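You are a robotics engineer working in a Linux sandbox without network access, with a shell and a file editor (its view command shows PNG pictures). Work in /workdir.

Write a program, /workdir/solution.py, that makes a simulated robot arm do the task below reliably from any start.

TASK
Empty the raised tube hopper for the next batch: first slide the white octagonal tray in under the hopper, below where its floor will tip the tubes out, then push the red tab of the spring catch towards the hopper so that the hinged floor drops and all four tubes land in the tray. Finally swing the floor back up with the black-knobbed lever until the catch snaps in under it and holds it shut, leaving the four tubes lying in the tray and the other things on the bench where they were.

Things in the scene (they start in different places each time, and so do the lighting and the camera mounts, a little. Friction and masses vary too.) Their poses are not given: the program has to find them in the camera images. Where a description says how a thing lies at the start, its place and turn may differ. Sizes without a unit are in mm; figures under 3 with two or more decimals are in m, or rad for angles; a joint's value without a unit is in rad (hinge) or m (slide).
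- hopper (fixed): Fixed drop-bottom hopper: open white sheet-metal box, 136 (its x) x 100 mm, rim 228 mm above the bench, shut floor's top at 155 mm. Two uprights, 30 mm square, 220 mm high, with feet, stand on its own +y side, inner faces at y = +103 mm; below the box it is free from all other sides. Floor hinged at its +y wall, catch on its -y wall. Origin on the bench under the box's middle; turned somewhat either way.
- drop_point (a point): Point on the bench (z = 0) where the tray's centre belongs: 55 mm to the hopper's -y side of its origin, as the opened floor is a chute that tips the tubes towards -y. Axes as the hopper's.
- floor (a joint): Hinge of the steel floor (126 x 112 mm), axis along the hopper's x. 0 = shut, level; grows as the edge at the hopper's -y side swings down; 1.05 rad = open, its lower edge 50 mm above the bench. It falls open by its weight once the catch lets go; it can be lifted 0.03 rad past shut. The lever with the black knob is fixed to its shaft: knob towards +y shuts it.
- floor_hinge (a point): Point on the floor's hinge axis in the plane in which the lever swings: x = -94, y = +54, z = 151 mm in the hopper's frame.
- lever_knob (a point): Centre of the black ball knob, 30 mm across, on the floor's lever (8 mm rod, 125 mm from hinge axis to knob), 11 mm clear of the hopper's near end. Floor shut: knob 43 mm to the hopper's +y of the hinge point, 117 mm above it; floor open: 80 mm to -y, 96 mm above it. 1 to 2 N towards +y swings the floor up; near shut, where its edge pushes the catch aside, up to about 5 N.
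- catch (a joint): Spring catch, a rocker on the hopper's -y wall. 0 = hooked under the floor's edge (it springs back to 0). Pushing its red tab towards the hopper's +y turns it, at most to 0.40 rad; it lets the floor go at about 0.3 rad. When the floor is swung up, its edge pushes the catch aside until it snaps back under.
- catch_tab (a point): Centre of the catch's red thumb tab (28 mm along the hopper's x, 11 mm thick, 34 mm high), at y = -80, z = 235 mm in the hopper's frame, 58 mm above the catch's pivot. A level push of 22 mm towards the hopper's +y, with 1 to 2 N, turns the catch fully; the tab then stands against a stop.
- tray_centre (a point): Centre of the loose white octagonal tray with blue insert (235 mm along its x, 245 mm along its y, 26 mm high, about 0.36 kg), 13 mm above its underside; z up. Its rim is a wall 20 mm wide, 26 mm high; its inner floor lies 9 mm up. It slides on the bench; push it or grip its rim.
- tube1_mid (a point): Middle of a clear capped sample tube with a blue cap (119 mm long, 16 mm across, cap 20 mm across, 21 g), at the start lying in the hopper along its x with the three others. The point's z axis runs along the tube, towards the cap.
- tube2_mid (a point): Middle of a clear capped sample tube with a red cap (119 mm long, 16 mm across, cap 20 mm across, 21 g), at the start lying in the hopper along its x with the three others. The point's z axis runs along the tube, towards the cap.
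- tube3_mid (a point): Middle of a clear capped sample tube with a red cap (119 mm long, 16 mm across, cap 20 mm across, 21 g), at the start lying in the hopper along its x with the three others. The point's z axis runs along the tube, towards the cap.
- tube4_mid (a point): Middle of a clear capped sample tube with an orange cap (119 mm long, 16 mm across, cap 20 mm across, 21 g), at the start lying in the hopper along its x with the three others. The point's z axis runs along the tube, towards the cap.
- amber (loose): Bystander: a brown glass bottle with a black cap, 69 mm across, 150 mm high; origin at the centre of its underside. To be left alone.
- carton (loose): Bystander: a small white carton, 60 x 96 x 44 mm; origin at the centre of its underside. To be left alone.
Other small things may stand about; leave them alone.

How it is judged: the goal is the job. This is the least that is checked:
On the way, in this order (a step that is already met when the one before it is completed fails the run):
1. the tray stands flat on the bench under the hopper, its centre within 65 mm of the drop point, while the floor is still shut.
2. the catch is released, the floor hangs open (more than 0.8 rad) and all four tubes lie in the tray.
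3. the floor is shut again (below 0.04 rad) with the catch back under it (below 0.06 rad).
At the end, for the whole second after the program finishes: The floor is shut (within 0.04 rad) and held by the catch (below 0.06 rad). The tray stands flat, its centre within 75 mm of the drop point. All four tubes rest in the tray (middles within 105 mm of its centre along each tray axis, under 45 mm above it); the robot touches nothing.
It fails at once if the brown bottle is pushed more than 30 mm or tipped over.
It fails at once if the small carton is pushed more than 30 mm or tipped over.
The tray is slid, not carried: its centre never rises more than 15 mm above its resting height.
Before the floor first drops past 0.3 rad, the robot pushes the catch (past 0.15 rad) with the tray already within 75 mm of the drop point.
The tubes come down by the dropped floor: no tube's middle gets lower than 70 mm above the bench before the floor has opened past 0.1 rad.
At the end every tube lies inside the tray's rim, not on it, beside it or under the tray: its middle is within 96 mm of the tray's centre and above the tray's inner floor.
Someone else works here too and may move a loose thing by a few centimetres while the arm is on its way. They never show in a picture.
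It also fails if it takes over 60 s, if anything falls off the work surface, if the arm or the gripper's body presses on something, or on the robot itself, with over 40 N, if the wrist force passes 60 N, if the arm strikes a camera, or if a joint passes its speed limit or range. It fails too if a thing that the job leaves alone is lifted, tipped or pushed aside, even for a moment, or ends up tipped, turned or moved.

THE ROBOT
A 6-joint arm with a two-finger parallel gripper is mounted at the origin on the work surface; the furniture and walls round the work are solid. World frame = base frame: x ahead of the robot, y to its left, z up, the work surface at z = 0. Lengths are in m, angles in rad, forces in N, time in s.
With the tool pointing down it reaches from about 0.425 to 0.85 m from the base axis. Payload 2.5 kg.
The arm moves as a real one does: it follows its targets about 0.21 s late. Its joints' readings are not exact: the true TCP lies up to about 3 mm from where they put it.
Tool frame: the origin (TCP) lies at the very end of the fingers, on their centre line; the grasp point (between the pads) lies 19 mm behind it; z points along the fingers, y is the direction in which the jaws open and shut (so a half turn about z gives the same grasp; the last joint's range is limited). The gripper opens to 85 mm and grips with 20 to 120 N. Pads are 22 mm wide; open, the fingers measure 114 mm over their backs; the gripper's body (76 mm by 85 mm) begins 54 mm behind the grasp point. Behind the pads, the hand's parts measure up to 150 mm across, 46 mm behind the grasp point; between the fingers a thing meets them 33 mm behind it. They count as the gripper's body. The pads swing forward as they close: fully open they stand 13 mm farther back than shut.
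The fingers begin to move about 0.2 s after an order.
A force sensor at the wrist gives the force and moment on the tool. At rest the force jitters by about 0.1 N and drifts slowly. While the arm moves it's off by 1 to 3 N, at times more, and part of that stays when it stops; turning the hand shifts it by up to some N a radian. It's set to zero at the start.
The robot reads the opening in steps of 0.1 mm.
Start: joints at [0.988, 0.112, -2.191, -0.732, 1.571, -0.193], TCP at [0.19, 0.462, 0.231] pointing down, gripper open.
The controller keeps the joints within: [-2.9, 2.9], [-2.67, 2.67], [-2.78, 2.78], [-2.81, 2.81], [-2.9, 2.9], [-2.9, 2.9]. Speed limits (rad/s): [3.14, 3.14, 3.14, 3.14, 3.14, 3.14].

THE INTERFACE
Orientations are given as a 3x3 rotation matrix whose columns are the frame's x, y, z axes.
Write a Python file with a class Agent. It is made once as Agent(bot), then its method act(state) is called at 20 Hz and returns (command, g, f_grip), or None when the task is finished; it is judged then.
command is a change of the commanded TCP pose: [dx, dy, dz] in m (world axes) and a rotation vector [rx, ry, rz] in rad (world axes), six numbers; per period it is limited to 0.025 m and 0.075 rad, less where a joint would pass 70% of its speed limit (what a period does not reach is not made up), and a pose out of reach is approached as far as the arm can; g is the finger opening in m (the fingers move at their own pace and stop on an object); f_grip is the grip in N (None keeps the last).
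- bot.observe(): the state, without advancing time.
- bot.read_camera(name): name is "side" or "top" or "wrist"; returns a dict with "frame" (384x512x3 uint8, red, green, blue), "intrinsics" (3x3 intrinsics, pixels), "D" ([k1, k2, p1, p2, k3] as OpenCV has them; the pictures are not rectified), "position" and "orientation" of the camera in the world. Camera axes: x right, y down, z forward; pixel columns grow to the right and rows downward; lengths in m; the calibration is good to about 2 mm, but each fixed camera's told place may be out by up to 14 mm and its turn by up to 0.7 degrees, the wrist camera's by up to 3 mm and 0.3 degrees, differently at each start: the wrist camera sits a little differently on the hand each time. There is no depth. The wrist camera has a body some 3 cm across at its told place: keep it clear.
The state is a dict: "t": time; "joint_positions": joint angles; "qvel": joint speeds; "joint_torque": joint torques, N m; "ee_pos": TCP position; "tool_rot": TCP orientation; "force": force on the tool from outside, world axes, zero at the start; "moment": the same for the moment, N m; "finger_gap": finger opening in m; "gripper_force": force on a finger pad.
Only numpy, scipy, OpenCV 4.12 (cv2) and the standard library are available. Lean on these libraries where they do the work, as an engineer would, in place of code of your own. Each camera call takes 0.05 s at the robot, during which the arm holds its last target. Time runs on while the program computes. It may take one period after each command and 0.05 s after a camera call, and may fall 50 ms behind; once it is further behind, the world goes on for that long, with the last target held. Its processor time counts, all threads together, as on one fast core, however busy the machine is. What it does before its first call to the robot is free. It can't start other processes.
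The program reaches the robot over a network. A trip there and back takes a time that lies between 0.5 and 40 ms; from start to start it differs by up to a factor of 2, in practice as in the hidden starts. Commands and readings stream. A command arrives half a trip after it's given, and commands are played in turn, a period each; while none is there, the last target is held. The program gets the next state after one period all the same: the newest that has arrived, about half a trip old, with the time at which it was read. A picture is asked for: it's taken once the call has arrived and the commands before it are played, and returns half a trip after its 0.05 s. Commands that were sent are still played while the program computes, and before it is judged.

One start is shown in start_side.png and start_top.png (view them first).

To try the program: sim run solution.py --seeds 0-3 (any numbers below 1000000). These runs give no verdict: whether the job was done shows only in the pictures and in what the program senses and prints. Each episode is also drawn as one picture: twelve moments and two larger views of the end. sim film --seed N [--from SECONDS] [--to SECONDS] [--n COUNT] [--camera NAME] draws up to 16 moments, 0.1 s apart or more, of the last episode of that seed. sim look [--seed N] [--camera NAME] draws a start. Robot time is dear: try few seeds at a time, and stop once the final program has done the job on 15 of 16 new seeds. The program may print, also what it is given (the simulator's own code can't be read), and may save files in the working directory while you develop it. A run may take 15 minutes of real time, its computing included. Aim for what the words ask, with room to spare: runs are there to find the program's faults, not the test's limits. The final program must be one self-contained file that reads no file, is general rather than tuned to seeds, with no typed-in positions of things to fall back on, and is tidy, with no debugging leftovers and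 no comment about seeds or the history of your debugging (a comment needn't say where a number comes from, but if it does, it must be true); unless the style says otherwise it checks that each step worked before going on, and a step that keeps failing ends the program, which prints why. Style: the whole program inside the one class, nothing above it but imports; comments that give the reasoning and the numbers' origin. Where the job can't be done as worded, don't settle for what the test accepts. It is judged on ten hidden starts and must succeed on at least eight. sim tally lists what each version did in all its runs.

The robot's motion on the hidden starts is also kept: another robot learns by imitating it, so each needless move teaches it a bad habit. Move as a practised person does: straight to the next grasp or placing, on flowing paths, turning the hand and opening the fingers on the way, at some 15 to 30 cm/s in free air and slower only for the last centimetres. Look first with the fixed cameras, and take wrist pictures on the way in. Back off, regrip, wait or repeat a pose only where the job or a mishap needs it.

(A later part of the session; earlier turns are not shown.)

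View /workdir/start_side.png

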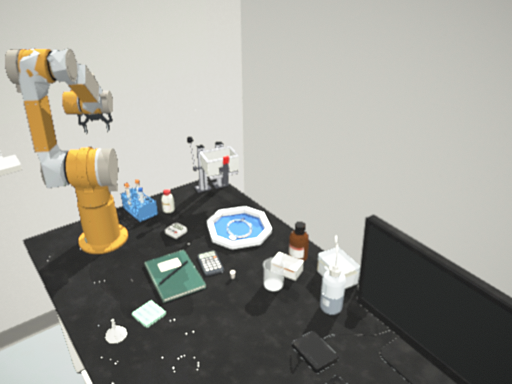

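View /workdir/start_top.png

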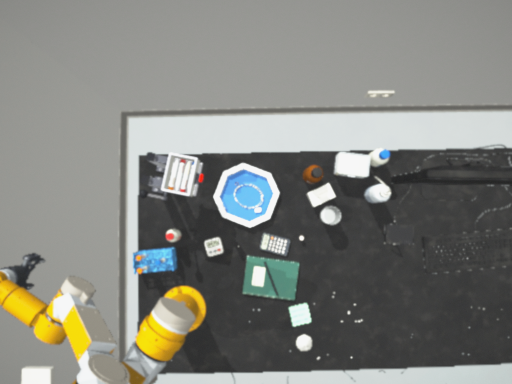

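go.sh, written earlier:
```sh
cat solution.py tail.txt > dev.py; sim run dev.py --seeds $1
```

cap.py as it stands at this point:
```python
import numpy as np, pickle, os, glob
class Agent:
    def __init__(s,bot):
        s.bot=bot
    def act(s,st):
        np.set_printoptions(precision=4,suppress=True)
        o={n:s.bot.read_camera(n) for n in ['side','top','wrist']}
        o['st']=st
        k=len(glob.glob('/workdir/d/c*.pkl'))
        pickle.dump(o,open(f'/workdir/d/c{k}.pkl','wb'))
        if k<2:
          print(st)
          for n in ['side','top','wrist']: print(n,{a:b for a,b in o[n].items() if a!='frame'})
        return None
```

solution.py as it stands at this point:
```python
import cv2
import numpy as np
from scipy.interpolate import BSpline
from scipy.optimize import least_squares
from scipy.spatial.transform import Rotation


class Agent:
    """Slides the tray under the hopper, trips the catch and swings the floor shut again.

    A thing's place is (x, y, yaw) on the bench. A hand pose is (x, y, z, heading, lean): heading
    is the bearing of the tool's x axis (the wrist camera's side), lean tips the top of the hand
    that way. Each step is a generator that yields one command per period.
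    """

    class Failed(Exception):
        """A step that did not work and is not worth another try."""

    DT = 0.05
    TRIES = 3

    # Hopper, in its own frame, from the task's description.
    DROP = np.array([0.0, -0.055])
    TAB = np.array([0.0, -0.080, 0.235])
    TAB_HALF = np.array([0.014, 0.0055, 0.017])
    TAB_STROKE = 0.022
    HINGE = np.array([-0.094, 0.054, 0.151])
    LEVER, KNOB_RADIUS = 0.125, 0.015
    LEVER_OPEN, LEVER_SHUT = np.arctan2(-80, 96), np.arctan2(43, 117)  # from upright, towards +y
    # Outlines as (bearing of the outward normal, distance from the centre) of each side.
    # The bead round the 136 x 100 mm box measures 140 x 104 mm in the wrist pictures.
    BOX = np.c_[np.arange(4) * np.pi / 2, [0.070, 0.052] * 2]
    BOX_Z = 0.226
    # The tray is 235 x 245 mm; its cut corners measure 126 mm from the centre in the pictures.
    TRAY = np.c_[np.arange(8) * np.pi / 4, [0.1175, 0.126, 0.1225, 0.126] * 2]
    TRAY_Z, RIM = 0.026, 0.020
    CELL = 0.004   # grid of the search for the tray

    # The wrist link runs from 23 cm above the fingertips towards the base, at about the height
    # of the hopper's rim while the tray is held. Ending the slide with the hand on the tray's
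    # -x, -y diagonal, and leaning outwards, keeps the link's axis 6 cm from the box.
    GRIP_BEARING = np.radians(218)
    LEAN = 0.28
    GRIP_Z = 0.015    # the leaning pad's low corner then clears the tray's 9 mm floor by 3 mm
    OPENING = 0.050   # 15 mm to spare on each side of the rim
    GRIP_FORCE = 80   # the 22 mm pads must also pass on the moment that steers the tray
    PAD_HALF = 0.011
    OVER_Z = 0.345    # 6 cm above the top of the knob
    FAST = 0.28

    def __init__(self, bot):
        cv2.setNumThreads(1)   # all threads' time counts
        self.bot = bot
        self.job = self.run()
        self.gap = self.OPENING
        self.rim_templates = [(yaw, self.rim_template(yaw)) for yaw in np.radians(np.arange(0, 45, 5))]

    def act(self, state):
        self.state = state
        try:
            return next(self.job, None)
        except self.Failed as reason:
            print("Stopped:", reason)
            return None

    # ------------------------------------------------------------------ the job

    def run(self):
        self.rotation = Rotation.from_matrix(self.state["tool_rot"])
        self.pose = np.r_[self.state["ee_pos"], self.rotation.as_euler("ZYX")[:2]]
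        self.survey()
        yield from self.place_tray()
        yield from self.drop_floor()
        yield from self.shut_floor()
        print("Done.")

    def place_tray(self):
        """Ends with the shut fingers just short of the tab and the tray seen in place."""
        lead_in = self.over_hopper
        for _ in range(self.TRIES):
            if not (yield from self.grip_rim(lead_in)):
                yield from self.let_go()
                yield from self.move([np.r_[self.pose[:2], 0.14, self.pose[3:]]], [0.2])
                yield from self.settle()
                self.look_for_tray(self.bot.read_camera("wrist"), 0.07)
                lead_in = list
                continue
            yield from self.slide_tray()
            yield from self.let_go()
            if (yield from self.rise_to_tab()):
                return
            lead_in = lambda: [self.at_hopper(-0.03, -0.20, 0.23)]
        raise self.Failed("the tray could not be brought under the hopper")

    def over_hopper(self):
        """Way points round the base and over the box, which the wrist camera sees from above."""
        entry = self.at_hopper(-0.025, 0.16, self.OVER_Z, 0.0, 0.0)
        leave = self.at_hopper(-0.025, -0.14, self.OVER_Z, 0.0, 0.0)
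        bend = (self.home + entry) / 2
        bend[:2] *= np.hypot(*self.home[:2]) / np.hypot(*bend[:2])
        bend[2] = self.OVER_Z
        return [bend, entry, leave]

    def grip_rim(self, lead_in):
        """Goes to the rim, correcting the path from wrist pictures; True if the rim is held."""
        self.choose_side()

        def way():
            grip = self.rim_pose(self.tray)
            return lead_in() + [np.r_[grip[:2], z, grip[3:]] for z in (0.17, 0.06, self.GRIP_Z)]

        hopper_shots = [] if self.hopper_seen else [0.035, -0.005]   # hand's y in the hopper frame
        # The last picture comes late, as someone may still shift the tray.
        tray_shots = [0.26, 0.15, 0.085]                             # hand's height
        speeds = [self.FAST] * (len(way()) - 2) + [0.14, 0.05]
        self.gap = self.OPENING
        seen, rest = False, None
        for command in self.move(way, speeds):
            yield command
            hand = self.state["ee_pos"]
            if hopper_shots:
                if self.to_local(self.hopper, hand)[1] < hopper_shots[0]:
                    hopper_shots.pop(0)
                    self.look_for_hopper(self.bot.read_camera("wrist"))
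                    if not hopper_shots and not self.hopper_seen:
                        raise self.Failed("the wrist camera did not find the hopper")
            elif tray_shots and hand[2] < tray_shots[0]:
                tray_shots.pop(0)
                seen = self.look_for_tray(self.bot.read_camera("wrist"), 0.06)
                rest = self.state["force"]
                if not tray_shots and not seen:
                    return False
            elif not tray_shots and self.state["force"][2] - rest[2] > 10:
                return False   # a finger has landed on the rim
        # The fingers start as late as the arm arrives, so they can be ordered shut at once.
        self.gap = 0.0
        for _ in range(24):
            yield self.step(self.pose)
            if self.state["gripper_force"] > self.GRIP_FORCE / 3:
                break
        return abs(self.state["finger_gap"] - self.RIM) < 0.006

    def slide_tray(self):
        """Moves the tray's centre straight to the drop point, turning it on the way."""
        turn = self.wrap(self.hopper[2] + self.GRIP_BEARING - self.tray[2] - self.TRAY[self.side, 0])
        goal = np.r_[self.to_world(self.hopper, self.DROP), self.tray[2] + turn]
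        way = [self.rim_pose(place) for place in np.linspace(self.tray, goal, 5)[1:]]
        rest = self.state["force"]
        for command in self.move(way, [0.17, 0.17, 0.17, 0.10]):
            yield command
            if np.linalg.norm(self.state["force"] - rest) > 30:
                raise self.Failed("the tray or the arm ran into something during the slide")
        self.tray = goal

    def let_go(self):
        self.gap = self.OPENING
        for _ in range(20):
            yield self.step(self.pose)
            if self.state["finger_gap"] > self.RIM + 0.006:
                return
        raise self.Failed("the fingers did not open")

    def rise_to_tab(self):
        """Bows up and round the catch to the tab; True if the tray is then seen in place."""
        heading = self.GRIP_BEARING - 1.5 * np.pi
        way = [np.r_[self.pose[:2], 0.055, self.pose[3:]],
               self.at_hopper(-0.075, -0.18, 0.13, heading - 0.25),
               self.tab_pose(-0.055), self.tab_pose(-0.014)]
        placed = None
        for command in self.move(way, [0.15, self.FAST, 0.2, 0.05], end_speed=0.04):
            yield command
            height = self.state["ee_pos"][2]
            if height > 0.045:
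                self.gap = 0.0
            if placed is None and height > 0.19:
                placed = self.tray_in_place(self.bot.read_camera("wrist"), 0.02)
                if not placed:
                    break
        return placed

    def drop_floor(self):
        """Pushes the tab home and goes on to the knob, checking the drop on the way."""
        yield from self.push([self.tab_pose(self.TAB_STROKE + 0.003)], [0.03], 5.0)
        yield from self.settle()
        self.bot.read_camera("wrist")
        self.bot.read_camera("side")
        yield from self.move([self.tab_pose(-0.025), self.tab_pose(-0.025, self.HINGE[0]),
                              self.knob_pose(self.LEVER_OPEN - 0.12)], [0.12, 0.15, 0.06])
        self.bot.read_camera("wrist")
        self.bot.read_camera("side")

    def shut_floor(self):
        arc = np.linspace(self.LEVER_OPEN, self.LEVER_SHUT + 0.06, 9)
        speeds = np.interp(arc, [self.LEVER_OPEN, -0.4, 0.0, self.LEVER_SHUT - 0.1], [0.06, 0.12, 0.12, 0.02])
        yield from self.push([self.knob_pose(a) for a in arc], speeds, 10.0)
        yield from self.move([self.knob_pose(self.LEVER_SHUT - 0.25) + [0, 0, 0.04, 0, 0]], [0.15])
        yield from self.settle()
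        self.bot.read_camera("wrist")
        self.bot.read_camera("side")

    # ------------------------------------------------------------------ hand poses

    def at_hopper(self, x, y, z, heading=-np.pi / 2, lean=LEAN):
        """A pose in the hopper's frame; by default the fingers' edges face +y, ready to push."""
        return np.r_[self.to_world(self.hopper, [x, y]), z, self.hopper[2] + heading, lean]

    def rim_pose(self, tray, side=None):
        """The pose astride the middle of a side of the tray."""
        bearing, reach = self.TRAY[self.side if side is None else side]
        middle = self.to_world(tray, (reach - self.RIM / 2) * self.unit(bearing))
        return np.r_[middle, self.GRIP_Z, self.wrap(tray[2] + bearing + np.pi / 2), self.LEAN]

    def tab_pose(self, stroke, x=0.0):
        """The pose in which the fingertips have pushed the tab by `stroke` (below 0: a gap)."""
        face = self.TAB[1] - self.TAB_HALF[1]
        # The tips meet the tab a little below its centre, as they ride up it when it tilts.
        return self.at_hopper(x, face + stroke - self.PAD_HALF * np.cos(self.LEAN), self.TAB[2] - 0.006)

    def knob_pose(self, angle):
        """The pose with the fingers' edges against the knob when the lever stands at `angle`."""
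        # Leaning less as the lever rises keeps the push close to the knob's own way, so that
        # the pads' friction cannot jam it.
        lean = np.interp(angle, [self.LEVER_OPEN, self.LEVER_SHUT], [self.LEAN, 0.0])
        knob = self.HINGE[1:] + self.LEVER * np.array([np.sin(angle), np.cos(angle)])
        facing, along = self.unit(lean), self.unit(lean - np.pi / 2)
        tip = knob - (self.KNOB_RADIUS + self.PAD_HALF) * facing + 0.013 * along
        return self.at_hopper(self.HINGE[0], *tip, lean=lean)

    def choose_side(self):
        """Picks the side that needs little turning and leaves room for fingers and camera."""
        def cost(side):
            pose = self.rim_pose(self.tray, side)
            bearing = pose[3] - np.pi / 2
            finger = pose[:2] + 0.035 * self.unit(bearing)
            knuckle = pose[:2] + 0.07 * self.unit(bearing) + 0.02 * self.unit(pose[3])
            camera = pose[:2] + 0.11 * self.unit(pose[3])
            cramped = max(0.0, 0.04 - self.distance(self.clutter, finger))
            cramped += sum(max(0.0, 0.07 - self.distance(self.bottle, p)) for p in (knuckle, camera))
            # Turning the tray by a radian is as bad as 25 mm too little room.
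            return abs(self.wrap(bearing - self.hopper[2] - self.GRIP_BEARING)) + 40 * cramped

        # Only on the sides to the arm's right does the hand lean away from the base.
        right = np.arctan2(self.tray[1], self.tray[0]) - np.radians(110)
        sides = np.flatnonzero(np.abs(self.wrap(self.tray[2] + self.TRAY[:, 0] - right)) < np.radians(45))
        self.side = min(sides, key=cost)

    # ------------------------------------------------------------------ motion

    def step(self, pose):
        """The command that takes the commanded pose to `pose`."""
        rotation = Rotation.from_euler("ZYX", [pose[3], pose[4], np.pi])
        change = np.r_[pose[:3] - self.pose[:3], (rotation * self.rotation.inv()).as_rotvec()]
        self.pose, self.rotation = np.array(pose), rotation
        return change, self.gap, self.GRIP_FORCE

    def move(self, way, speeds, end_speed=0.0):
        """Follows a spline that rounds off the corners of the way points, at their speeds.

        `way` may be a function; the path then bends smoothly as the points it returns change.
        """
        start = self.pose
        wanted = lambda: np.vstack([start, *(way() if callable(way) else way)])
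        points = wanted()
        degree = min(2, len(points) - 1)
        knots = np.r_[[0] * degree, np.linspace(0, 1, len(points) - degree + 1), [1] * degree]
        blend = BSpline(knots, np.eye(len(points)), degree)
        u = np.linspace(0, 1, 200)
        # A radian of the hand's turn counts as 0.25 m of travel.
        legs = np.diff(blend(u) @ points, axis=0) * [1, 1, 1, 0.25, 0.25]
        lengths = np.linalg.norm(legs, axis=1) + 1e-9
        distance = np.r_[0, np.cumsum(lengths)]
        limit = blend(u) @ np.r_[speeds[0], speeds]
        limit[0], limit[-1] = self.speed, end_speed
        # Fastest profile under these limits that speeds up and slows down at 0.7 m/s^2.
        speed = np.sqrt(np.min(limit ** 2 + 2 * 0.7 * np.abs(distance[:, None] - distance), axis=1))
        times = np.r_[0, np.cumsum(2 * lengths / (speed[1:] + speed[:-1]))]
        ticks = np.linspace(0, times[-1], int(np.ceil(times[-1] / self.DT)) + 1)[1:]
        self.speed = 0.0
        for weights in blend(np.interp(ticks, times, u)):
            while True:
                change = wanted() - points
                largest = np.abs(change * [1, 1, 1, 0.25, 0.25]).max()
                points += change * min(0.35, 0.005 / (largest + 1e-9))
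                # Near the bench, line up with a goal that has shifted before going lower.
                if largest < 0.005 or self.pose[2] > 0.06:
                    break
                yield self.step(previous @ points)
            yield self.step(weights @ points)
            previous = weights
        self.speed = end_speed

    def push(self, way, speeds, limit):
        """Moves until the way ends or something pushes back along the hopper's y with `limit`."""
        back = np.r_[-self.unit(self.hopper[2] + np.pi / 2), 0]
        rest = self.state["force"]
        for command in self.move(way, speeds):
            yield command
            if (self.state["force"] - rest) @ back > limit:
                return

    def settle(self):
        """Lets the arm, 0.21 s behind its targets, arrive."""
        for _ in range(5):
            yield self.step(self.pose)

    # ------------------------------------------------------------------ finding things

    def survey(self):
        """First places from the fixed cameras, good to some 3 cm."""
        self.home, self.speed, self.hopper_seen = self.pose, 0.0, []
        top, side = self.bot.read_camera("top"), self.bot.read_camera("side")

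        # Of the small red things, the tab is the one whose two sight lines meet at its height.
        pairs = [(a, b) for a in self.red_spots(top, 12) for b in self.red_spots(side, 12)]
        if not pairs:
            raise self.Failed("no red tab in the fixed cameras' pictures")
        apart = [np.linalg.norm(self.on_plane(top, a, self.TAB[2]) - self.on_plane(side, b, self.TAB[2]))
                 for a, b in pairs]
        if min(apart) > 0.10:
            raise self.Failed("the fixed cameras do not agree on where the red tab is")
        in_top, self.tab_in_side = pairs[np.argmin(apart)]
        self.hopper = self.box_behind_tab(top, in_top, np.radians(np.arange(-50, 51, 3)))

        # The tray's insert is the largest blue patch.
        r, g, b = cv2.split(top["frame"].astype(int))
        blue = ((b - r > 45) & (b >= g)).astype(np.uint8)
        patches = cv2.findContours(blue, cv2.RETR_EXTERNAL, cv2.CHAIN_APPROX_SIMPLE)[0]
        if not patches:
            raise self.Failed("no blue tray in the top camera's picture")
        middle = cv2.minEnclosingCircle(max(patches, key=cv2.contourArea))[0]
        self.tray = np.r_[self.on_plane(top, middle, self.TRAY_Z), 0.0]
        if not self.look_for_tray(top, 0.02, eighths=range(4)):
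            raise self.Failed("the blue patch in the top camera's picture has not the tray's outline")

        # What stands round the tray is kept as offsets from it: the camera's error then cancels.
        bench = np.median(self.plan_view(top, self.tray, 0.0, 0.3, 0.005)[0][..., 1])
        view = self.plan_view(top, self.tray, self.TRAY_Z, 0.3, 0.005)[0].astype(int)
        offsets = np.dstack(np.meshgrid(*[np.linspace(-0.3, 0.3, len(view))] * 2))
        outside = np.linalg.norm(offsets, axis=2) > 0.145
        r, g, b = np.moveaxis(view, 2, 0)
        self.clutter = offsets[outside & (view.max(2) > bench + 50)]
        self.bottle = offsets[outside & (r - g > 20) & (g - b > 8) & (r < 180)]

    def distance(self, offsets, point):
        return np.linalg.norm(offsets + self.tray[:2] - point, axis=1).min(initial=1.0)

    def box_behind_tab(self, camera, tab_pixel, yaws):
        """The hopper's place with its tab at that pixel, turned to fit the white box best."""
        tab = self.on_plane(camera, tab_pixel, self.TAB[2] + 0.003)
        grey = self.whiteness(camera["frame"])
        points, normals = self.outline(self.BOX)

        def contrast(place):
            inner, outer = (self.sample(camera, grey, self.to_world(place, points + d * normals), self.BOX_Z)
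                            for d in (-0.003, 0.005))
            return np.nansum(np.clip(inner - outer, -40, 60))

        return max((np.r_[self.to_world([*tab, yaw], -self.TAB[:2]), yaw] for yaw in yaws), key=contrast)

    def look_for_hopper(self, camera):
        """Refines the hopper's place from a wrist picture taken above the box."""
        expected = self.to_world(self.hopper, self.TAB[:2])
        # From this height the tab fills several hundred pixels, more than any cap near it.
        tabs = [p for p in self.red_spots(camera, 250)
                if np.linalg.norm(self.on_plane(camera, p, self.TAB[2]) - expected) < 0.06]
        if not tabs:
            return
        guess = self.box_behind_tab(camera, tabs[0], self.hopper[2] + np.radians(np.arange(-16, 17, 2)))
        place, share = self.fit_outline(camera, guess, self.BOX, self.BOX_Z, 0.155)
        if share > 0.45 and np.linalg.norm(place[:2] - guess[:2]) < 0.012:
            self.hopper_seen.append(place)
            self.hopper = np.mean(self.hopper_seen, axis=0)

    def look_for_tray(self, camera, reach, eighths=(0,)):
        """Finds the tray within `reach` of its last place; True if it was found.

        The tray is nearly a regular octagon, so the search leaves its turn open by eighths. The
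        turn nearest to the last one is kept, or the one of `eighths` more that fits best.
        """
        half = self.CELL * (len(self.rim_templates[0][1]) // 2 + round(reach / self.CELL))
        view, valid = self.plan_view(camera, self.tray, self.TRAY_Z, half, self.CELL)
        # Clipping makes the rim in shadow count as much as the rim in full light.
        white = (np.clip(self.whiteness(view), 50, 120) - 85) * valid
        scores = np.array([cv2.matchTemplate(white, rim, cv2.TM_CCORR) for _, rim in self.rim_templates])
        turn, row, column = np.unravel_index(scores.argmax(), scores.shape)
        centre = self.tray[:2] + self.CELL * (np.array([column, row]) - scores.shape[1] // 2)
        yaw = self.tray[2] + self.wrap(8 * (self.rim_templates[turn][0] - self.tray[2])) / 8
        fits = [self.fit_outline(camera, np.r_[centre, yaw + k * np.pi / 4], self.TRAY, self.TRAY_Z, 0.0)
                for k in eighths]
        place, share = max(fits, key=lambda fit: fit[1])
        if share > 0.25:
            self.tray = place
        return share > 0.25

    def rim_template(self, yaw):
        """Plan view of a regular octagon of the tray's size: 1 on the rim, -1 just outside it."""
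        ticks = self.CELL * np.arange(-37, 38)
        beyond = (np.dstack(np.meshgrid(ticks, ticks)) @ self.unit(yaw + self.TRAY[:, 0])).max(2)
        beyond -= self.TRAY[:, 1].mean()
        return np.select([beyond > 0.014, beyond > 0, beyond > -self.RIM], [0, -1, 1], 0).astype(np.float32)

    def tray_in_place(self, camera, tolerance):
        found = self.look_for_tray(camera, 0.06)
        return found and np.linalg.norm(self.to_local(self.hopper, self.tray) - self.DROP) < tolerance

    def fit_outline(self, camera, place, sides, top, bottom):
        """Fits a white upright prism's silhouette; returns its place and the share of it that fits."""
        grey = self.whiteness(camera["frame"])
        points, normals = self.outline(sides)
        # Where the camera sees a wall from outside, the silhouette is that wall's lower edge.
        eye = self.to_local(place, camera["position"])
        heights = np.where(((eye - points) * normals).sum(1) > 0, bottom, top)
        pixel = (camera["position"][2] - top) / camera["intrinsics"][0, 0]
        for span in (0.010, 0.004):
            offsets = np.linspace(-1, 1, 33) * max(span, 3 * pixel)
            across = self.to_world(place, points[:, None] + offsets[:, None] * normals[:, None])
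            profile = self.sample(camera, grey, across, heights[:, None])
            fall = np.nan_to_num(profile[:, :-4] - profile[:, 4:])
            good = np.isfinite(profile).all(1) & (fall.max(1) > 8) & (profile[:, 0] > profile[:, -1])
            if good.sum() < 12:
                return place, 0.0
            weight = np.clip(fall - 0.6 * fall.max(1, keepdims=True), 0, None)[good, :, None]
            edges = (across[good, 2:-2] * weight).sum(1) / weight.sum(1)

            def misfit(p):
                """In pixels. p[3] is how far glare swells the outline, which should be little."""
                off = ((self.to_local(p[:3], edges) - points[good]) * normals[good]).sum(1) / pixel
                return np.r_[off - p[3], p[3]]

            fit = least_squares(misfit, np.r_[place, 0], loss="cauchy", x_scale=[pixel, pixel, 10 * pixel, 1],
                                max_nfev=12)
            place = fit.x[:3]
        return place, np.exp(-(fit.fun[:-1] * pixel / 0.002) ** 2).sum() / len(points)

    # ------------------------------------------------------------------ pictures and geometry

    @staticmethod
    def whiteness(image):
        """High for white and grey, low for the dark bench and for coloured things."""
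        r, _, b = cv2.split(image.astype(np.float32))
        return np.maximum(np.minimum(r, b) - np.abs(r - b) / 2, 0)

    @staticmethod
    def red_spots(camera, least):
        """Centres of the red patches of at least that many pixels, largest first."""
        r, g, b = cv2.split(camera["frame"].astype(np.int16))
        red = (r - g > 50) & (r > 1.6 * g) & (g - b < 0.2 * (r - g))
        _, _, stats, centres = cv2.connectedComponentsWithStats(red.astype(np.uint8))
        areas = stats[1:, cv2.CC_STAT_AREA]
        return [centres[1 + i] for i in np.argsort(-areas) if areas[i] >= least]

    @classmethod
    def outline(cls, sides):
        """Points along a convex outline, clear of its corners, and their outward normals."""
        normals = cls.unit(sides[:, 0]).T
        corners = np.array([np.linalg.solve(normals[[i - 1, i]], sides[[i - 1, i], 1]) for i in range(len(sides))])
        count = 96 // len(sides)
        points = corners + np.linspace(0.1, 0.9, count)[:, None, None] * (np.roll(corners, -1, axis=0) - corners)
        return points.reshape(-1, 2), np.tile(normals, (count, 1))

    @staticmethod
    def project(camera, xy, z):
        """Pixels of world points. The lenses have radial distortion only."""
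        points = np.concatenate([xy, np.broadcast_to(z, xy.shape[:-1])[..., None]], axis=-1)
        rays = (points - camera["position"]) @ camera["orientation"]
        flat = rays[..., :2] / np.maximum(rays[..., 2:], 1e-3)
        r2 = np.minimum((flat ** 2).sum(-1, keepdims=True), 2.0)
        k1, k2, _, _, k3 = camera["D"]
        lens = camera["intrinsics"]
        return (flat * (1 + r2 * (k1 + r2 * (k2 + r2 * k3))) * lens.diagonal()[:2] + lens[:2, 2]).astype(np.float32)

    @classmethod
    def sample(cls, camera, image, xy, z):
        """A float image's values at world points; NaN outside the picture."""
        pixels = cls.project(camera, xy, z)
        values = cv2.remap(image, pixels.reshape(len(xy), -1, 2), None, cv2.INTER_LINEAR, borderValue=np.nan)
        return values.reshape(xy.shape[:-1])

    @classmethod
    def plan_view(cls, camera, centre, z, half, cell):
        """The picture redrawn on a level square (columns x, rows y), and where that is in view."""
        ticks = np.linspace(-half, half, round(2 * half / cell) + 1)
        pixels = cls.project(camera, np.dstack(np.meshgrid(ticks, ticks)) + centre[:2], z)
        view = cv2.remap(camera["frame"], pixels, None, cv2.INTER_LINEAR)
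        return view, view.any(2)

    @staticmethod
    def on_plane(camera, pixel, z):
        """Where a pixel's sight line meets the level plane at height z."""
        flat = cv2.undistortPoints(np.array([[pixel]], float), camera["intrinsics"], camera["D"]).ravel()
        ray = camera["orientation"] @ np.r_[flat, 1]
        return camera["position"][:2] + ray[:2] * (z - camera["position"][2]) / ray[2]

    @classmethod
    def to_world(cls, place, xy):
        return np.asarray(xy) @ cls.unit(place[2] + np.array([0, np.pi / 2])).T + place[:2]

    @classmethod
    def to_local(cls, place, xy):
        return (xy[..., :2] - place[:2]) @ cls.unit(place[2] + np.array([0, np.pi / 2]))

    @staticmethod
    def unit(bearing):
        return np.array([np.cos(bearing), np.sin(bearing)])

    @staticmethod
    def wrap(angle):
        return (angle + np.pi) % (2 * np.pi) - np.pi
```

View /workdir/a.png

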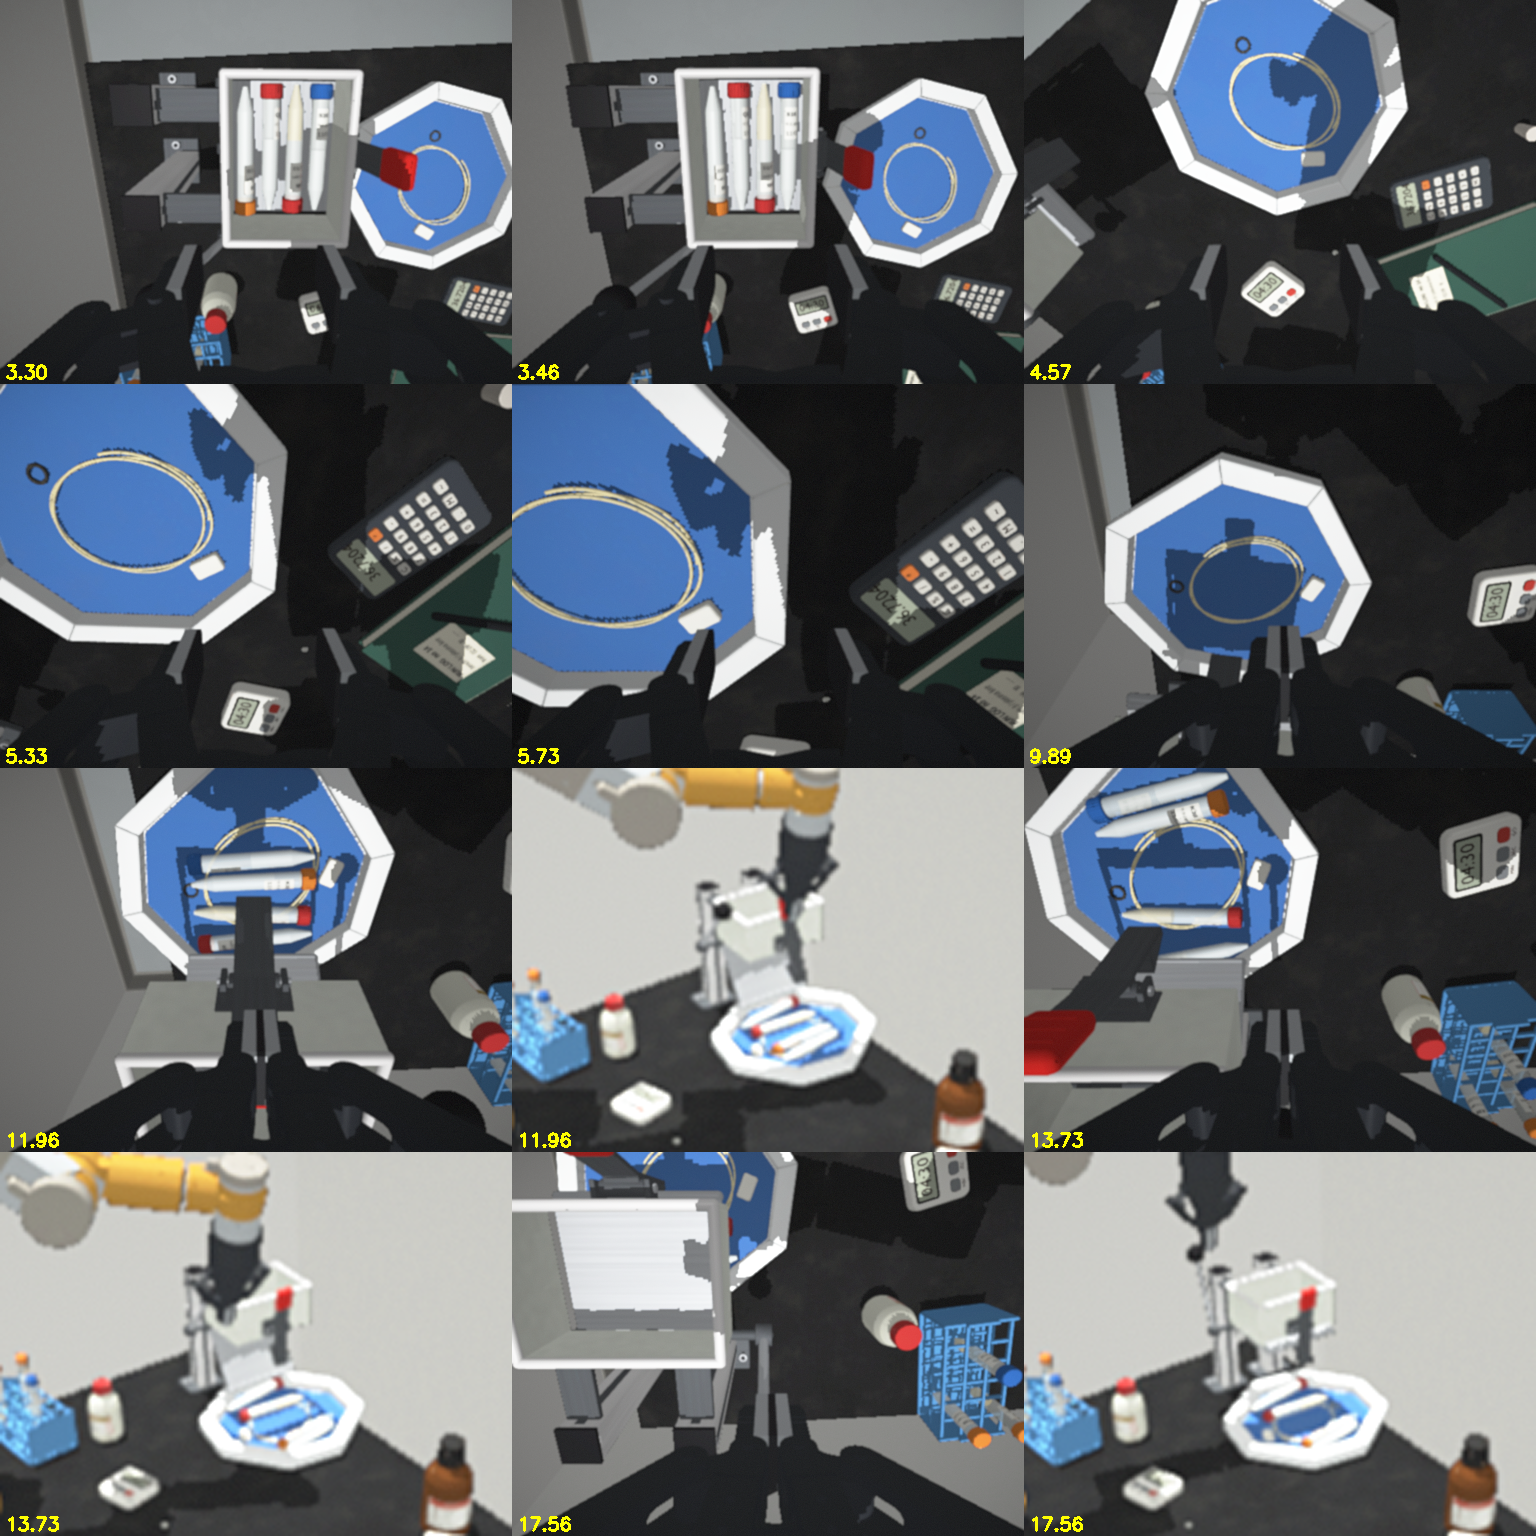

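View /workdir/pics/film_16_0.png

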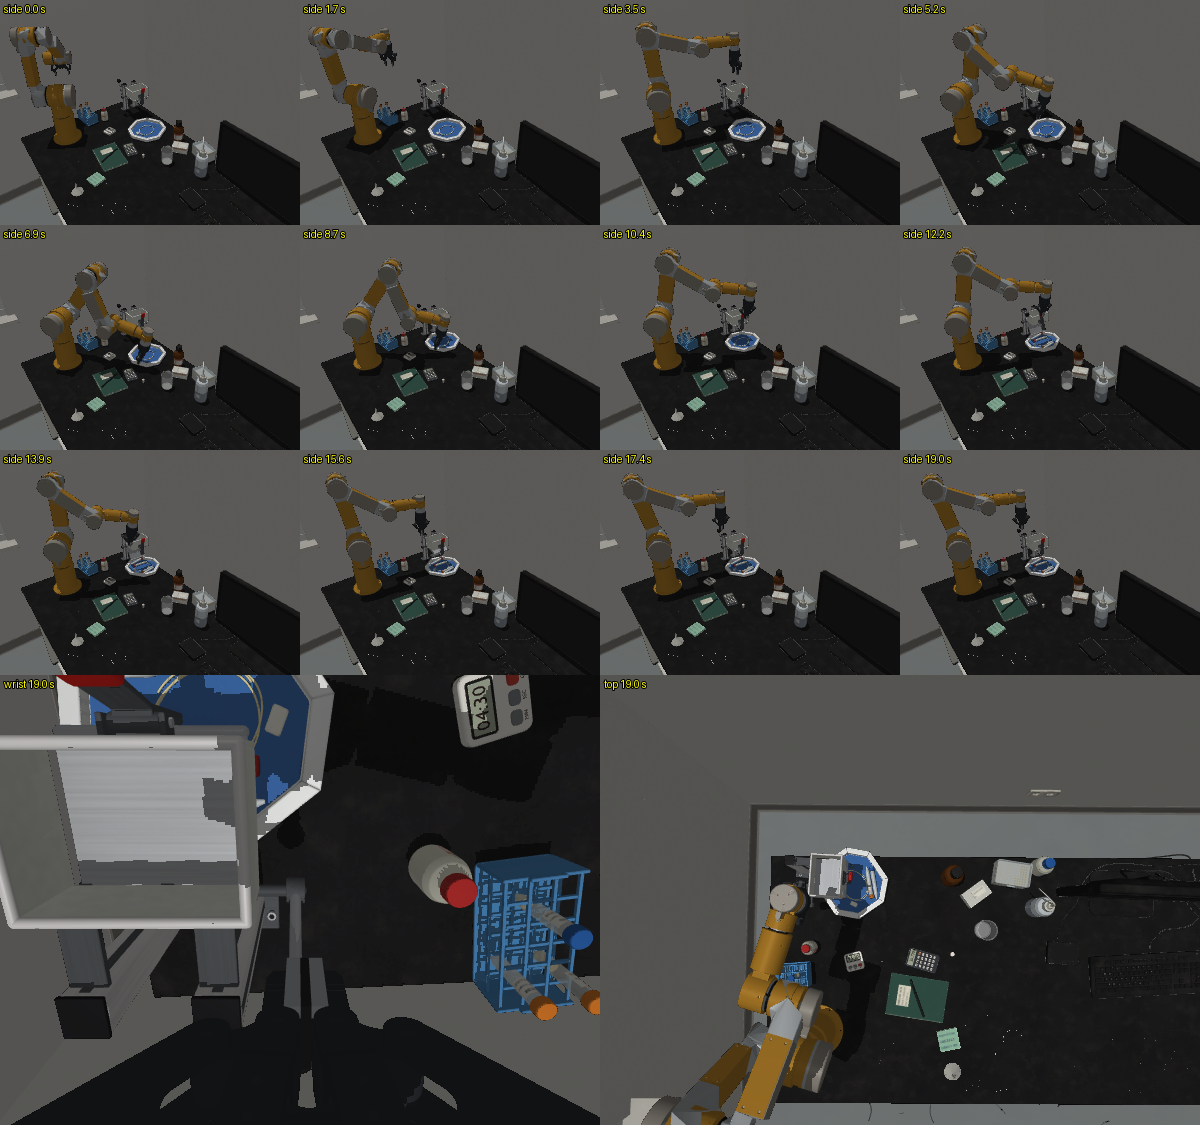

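```bash
cd /workdir; python3 - <<'E'
s=open('solution.py').read()
def rep(a,b,new):
    global s
    i=s.index(a);j=s.index(b,i);s=s[:i]+new+s[j:]
def sub(a,b):
    global s
    assert s.count(a)==1,a
    s=s.replace(a,b)
rep("    def run(self):","    def place_tray",'''    def run(self):
        self.rotation = Rotation.from_matrix(self.state["tool_rot"])
        self.home = self.pose = np.r_[self.state["ee_pos"], self.rotation.as_euler("ZYX")[:2]]
        self.survey()
        yield from self.place_tray()
        yield from self.drop_floor()
        yield from self.shut_floor()
        print("Done: tubes tipped into the tray, floor shut and caught.")

''')
sub('''        self.choose_side()

        def way''','''        def way''')
rep("        hopper_shots = []","        # The fingers start as late",'''        # Pictures of the box as the hand passes these y of its frame, until one fits; then of
        # the tray at these heights, the last one late, as someone may still shift it.
        hopper_shots, tray_shots = [0.025, -0.01], [0.26, 0.16, 0.095]
        self.gap = self.OPENING
        for command in self.move(way, [self.FAST] * (len(way()) - 2) + [0.15, 0.06]):
            yield command
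            hand = self.state["ee_pos"]
            if not self.hopper_seen:
                if not hopper_shots:
                    raise self.Failed("the wrist camera did not find the hopper")
                if self.to_local(self.hopper, hand)[1] < hopper_shots[0]:
                    hopper_shots.pop(0)
                    self.hopper_seen = self.look_for_hopper(self.bot.read_camera("wrist"))
            elif tray_shots:
                if hand[2] < tray_shots[0]:
                    tray_shots = [z for z in tray_shots if z < hand[2]]
                    if not self.look_for_tray(self.bot.read_camera("wrist"), 0.06) and not tray_shots:
                        return False
                    rest = self.state["force"]
            elif self.state["force"][2] - rest[2] > 10:
                return False   # a finger has landed on the rim
''')
sub("abs(self.state[\"finger_gap\"] - self.RIM) < 0.006","abs(self.state[\"finger_gap\"] - self.RIM) < 0.007")
sub('''        way = [self.rim_pose(place) for place in np.linspace(self.tray, goal, 5)[1:]]
''','''        # Closing pads swing forward and press the tray on the bench; a millimetre up eases that.
        way = [self.rim_pose(place) + [0, 0, 0.001, 0, 0] for place in np.linspace(self.tray, goal, 5)[1:]]
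''')
rep("    def rise_to_tab","    # ------------------------------------------------------------------ hand poses",'''    def rise_to_tab(self):
        """Bows up and round the catch to the tab; True if the tray is seen in place meanwhile."""
        way = [np.r_[self.pose[:2], 0.055, self.pose[3:]],
               self.at_hopper(-0.075, -0.18, 0.13, self.GRIP_BEARING - 1.5 * np.pi - 0.25),
               self.tab_pose(-0.055), self.tab_pose(-0.010)]
        checked = False
        for command in self.move(way, [0.2, self.FAST, 0.22, 0.06], end_speed=0.04):
            yield command
            height = self.state["ee_pos"][2]
            if height > 0.04:
                self.gap = 0.0
            if height > 0.175 and not checked:
                camera, checked = self.bot.read_camera("wrist"), True
                if not self.look_for_tray(camera, 0.06):
                    raise self.Failed("the tray is not to be seen under the hopper")
                if np.linalg.norm(self.to_local(self.hopper, self.tray) - self.DROP) > 0.02:
                    return False
                self.empty_tray = camera
                self.side_before = self.bot.read_camera("side")
        return True

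    def drop_floor(self):
        """Pushes the tab home and goes round to the knob, looking into the tray on the way."""
        for attempt in range(self.TRIES):
            # A little more than the stroke covers the error of the hopper's place.
            yield from self.push([self.tab_pose(self.TAB_STROKE + 0.003 + 0.004 * attempt)], [0.04], 6.0)
            yield from self.wait(3)
            way = [self.tab_pose(-0.028), self.tab_pose(-0.028, self.HINGE[0]), self.before_knob()]
            dropped = None
            for command in self.move(way, [0.15, 0.2, 0.08], end_speed=0.07):
                yield command
                if dropped is None and self.to_local(self.hopper, self.state["ee_pos"])[0] < -0.035:
                    dropped = self.tubes_in_tray(self.bot.read_camera("wrist")) > 1.0
                    if not dropped:
                        break
            if dropped:
                return
            yield from self.move([self.tab_pose(-0.03), self.tab_pose(-0.010)], [0.12, 0.05], end_speed=0.04)
        raise self.Failed("no tubes came down when the tab was pushed")

    def shut_floor(self):
        """Pushes the knob along its arc, lets go and looks whether the floor stays up."""
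        clear_z = self.HINGE[2] + self.LEVER + self.KNOB_RADIUS + 0.02   # above the knob's whole arc
        for attempt in range(self.TRIES):
            if attempt:
                above = self.at_hopper(self.HINGE[0], -0.075, clear_z)
                yield from self.move([above, self.before_knob(0.03), self.before_knob()], [0.2, 0.12, 0.06])
            # The floor goes 0.03 rad past shut; as much again covers the error of the hopper's place.
            arc = np.linspace(self.LEVER_OPEN, self.LEVER_SHUT + 0.06 + 0.03 * attempt, 9)
            speeds = np.interp(arc, [self.LEVER_OPEN, -0.4, 0.0, self.LEVER_SHUT], [0.07, 0.13, 0.13, 0.03])
            yield from self.push([self.knob_pose(angle) for angle in arc], speeds, 10.0)
            yield from self.wait(3)
            back = self.knob_pose(self.LEVER_SHUT - 0.15)
            yield from self.move([back, np.r_[back[:2], clear_z, back[3:]]], [0.12, 0.2])
            yield from self.wait(5)
            self.bot.read_camera("side")
            if self.floor_is_up(self.bot.read_camera("wrist")) and self.catch_is_back(self.bot.read_camera("top")):
                return
        raise self.Failed("the catch does not hold the floor shut")

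''')
sub('''    def choose_side(self):
        """Picks the side that needs little turning and leaves room for fingers and camera."""
''','''    def before_knob(self, gap=0.012):
        pose = self.knob_pose(self.LEVER_OPEN)
        pose[:2] -= gap * self.unit(self.hopper[2] + np.pi / 2)
        return pose

    def choose_side(self, top):
        """The tray's side that needs little turning and leaves room for the hand."""
        view = self.plan_view(top, self.tray, self.TRAY_Z, 0.3, 0.005)[0].astype(int)
        offsets = np.dstack(np.meshgrid(*[np.linspace(-0.3, 0.3, len(view))] * 2))
        outside = np.linalg.norm(offsets, axis=2) > 0.145
        r, g, b = np.moveaxis(view, 2, 0)
        # Most of the view is the dark bench. Of what stands on it, the brown bottle alone is
        # high enough to meet the knuckles or the wrist camera.
        clutter = offsets[outside & (view.max(2) > np.percentile(g, 25) + 50)]
        bottle = offsets[outside & (r - g > 20) & (g - b > 8) & (r < 180)]

        def lack(things, point, room):
            return room - np.linalg.norm(things + self.tray[:2] - point, axis=1).min(initial=room)

''')
rep("            cramped = max(0.0","            # Turning the tray","            cramped = lack(clutter, finger, 0.04) + lack(bottle, knuckle, 0.07) + lack(bottle, camera, 0.07)\n")
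sub("        self.side = min(sides, key=cost)","        return min(sides, key=cost)")
rep("        # What stands round the tray","    def box_behind_tab","        self.side = self.choose_side(top)\n\n")
sub("        self.home, self.speed, self.hopper_seen = self.pose, 0.0, []\n","")
sub("        self.gap = self.OPENING\n        self.rim_t","        self.gap, self.speed, self.hopper_seen = self.OPENING, 0.0, False\n        self.rim_t")
sub("        in_top, self.tab_in_side = pairs[np.argmin(apart)]\n        self.hopper = self.box_behind_tab(top, in_top,","        self.tab_in_top = pairs[np.argmin(apart)][0]\n        self.hopper = self.box_behind_tab(top, self.tab_in_top,")
rep("    def settle","    # ------------------------------------------------------------------ finding",'''    def wait(self, periods):
        """Lets the arm, some four periods behind its targets, catch up."""
        for _ in range(periods):
            yield self.step(self.pose)

''')
sub("yield from self.settle()","yield from self.wait(5)")
sub("from a wrist picture taken above the box.","from a wrist picture taken above the box; True if it fits.")
sub("        if not tabs:\n            return\n","        if not tabs:\n            return False\n")
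rep("        if share > 0.45 and","    def look_for_tray",'''        fits = share > 0.45 and np.linalg.norm(place[:2] - guess[:2]) < 0.012
        if fits:
            self.hopper = place
        return fits

''')
sub('''        if share > 0.25:
            self.tray = place
        return share > 0.25''','''        if share > 0.4:
            self.tray = place
        return share > 0.4''')
sub("        return place, np.exp(-(fit.fun[:-1] * pixel / 0.002) ** 2).sum() / len(points)","        in_view = max(np.isfinite(profile).all(1).sum(), len(points) / 2)\n        return place, np.exp(-(fit.fun[:-1] * pixel / 0.002) ** 2).sum() / in_view")
rep("    def tray_in_place","    def fit_outline","")
sub("    # ------------------------------------------------------------------ pictures and",'''    # ------------------------------------------------------------------ checks

    def tubes_in_tray(self, camera):
        """How many tubes' worth of the blue insert has been covered since the tray was empty."""
        cell = 0.002
        xy = np.dstack(np.meshgrid(np.arange(-0.1, 0.1, cell), np.arange(-0.1, 0.07, cell)))
        xy = self.to_world(self.hopper, xy[np.linalg.norm(xy, axis=2) < 0.09] + self.DROP)

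        def pale(picture):
            frame = picture["frame"].astype(np.float32)
            r, b = (self.sample(picture, frame[..., i].copy(), xy, 0.017) for i in (0, 2))
            return (r > 0.75 * b) & (r > 85), b > 1.5 * r

        return np.sum(pale(camera)[0] & pale(self.empty_tray)[1]) * cell ** 2 / (0.119 * 0.016)

    def floor_is_up(self, camera):
        """Looks into the box: where the floor's free half belongs is steel, not the blue tray."""
        xy = np.dstack(np.meshgrid(np.linspace(-0.04, 0.055, 30), np.linspace(-0.04, 0.0, 15)))
        frame = camera["frame"].astype(np.float32)
        r, b = (self.sample(camera, frame[..., i].copy(), self.to_world(self.hopper, xy), 0.155) for i in (0, 2))
        return np.mean((r > 0.75 * b) & (r > 50)) > 0.9

    def catch_is_back(self, top):
        """The tab stands within 5 mm (0.09 rad) of where the same camera saw it at the start."""
        start = self.on_plane(top, self.tab_in_top, self.TAB[2])
        shifts = [self.to_local([*start, self.hopper[2]], self.on_plane(top, spot, self.TAB[2]))
                  for spot in self.red_spots(top, 12)]
        return any(abs(x) < 0.015 and -0.015 < y < 0.005 for x, y in shifts)

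    # ------------------------------------------------------------------ pictures and''')
rep("        for weights in blend(np.interp","        self.speed = end_speed",'''        steps = list(blend(np.interp(ticks, times, u)))
        while steps:
            change = wanted() - points
            largest = np.abs(change * [1, 1, 1, 0.25, 0.25]).max()
            points += change * min(0.35, 0.005 / (largest + 1e-9))
            yield self.step(steps[0] @ points)
            # Near the bench, line up with a goal that has shifted before going lower.
            if largest < 0.005 or self.pose[2] > 0.05:
                steps.pop(0)
''')
open('solution.py','w').write(s)
t=open('tail.txt').read()
t=t.replace("s.q=-1;super().look_for_hopper(c); print(","s.q=-1;r=super().look_for_hopper(c); print(").replace("len(s.hopper_seen),'eye',s.to_local(s.hopper,c['position']))","r,'eye',s.to_local(s.hopper,c['position']));return r")
t=t.replace("    def act(s,st):",'''    def tubes_in_tray(s,c):
        r=super().tubes_in_tray(c);print('  tubes %.2f'%r);return r
    def floor_is_up(s,c):
        r=super().floor_is_up(c);print('  floor',r);return r
    def catch_is_back(s,c):
        r=super().catch_is_back(c);print('  catch',r,min([p-s.tab_in_top for p in s.red_spots(c,12)],key=np.linalg.norm));return r
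    def act(s,st):''').replace("VERB=1","VERB=0").replace("print('log',tag);","print('log',tag,'t=%.1f'%st['t']);")
open('tail.txt','w').write(t)
E
sh go.sh 8-11
```

```text
seed 8: ran (19.46 s, 0.05 s of it while the program computed)
  peaks (forces smoothed over 0.04 s; joint_speed as a share of its limit): {'wrist_N': 9.57, 'joint_speed': 0.22}; upsets: ['tray was moved 16 mm at 5.1 s']
  printed:
      t=0.00 z=0.230 tray True [ 0.4605 -0.3029  0.5003] q=0.45 vs drop [-0.1528 -0.2292]
      t=2.92 hopper [0.5592 0.0085 0.1676] q=0.99 True eye [0.0481 0.0174]
      t=4.28 z=0.258 tray True [ 0.4584 -0.299   0.5079] q=0.99 vs drop [-0.1506 -0.2314]
      t=5.15 z=0.152 tray True [ 0.4689 -0.2844  0.5122] q=0.79 vs drop [-0.1378 -0.2187]
      t=5.51 z=0.093 tray False [ 0.4689 -0.2844  0.5122] q=0.24 vs drop [-0.1378 -0.2187]
      t=6.57 z=0.139 tray True [ 0.4685 -0.2817  0.5083] q=0.83 vs drop [-0.1378 -0.216 ]
      t=6.67 z=0.140 tray True [ 0.4686 -0.2818  0.5066] q=0.83 vs drop [-0.1377 -0.2161]
      t=7.38 z=0.094 tray True [ 0.4686 -0.2819  0.5092] q=0.74 vs drop [-0.1377 -0.2162]
      t=11.84 z=0.176 tray True [ 0.5695 -0.0436  0.8163] q=0.68 vs drop [0.0015 0.002 ]
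      tubes 2.18
      floor True
      catch True [-0.5746 -0.146 ]
    Done: tubes tipped into the tray, floor shut and caught.
    log 6797 t=18.0
seed 9: ran (18.74 s, 0.09 s of it while the program computed)
  peaks (forces smoothed over 0.04 s; joint_speed as a share of its limit): {'wrist_N': 10.11, 'joint_speed': 0.23}; upsets: ['tray was moved 22 mm at 4.8 s']
  printed:
      t=0.00 z=0.230 tray True [ 0.4779 -0.204   1.9362] q=0.29 vs drop [-0.1579 -0.0888]
      t=2.97 hopper [ 0.555  -0.0217  0.4227] q=0.89 True eye [0.0659 0.0175]
      t=4.08 z=0.259 tray True [ 0.462  -0.2154  1.9523] q=0.94 vs drop [-0.1643 -0.0834]
      t=4.79 z=0.154 tray True [ 0.4395 -0.2233  1.9531] q=0.75 vs drop [-0.1881 -0.0815]
      t=5.16 z=0.092 tray False [ 0.4395 -0.2233  1.9531] q=0.28 vs drop [-0.1881 -0.0815]
      t=6.22 z=0.139 tray True [ 0.441  -0.2228  1.9536] q=0.76 vs drop [-0.1865 -0.0816]
      t=6.34 z=0.140 tray True [ 0.4413 -0.2229  1.9521] q=0.76 vs drop [-0.1862 -0.0818]
      t=7.05 z=0.094 tray True [ 0.4402 -0.2228  1.955 ] q=0.65 vs drop [-0.1872 -0.0813]
      t=11.17 z=0.180 tray True [ 0.5747 -0.0716  1.8654] q=0.69 vs drop [-0.0025  0.0014]
      tubes 2.24
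      floor True
      catch True [-0.4187 -0.4236]
    Done: tubes tipped into the tray, floor shut and caught.
    log 7195 t=17.3
seed 10: ran (17.16 s, 0.24 s of it while the program computed)
  peaks (forces smoothed over 0.04 s; joint_speed as a share of its limit): {'wrist_N': 13.24, 'joint_speed': 0.22}
  printed:
      t=0.00 z=0.230 tray True [ 0.4558 -0.2238  0.8594] q=0.42 vs drop [-0.1668 -0.1063]
      t=3.11 hopper [ 0.5488 -0.015   0.3572] q=0.92 True eye [0.0487 0.0142]
      t=4.28 z=0.260 tray True [ 0.4548 -0.231   0.8734] q=1.00 vs drop [-0.1636 -0.1145]
      t=5.08 z=0.151 tray True [ 0.4546 -0.2283  0.8724] q=0.91 vs drop [-0.1629 -0.1119]
      t=5.44 z=0.091 tray True [ 0.4541 -0.2279  0.862 ] q=0.69 vs drop [-0.1632 -0.1113]
      t=9.55 z=0.176 tray True [ 0.5705 -0.0632  1.0297] q=0.67 vs drop [0.0034 0.0022]
      tubes 2.61
      floor True
      catch True [-0.2039  0.5219]
    Done: tubes tipped into the tray, floor shut and caught.
    log 8250 t=15.7
seed 11: ran (17.5 s, 0.07 s of it while the program computed)
  peaks (forces smoothed over 0.04 s; joint_speed as a share of its limit): {'wrist_N': 8.97, 'joint_speed': 0.23}
  printed:
      t=0.00 z=0.230 tray True [ 0.4682 -0.3946  1.4125] q=0.28 vs drop [ 0.0227 -0.217 ]
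      t=3.39 hopper [ 0.5105 -0.1267 -0.2086] q=0.77 True eye [0.0325 0.0206]
      t=4.61 z=0.254 tray True [ 0.4809 -0.3974  1.4136] q=0.97 vs drop [ 0.027  -0.2159]
      t=5.27 z=0.153 tray True [ 0.4807 -0.3937  1.4163] q=0.91 vs drop [ 0.0261 -0.2124]
      t=5.62 z=0.092 tray True [ 0.4801 -0.3924  1.4205] q=0.65 vs drop [ 0.0253 -0.2112]
      t=9.93 z=0.180 tray True [ 0.5004 -0.1796  1.2417] q=0.68 vs drop [0.001  0.0012]
      tubes 2.60
      floor True
      catch True [-0.8813  0.5468]
    Done: tubes tipped into the tray, floor shut and caught.
    log 6583 t=16.0
seed 8 drawn, picture: /workdir/pics/film_20_8.png
seed 9 drawn, picture: /workdir/pics/film_20_9.png
seed 10 drawn, picture: /workdir/pics/film_20_10.png
seed 11 drawn, picture: /workdir/pics/film_20_11.png
4 run
```

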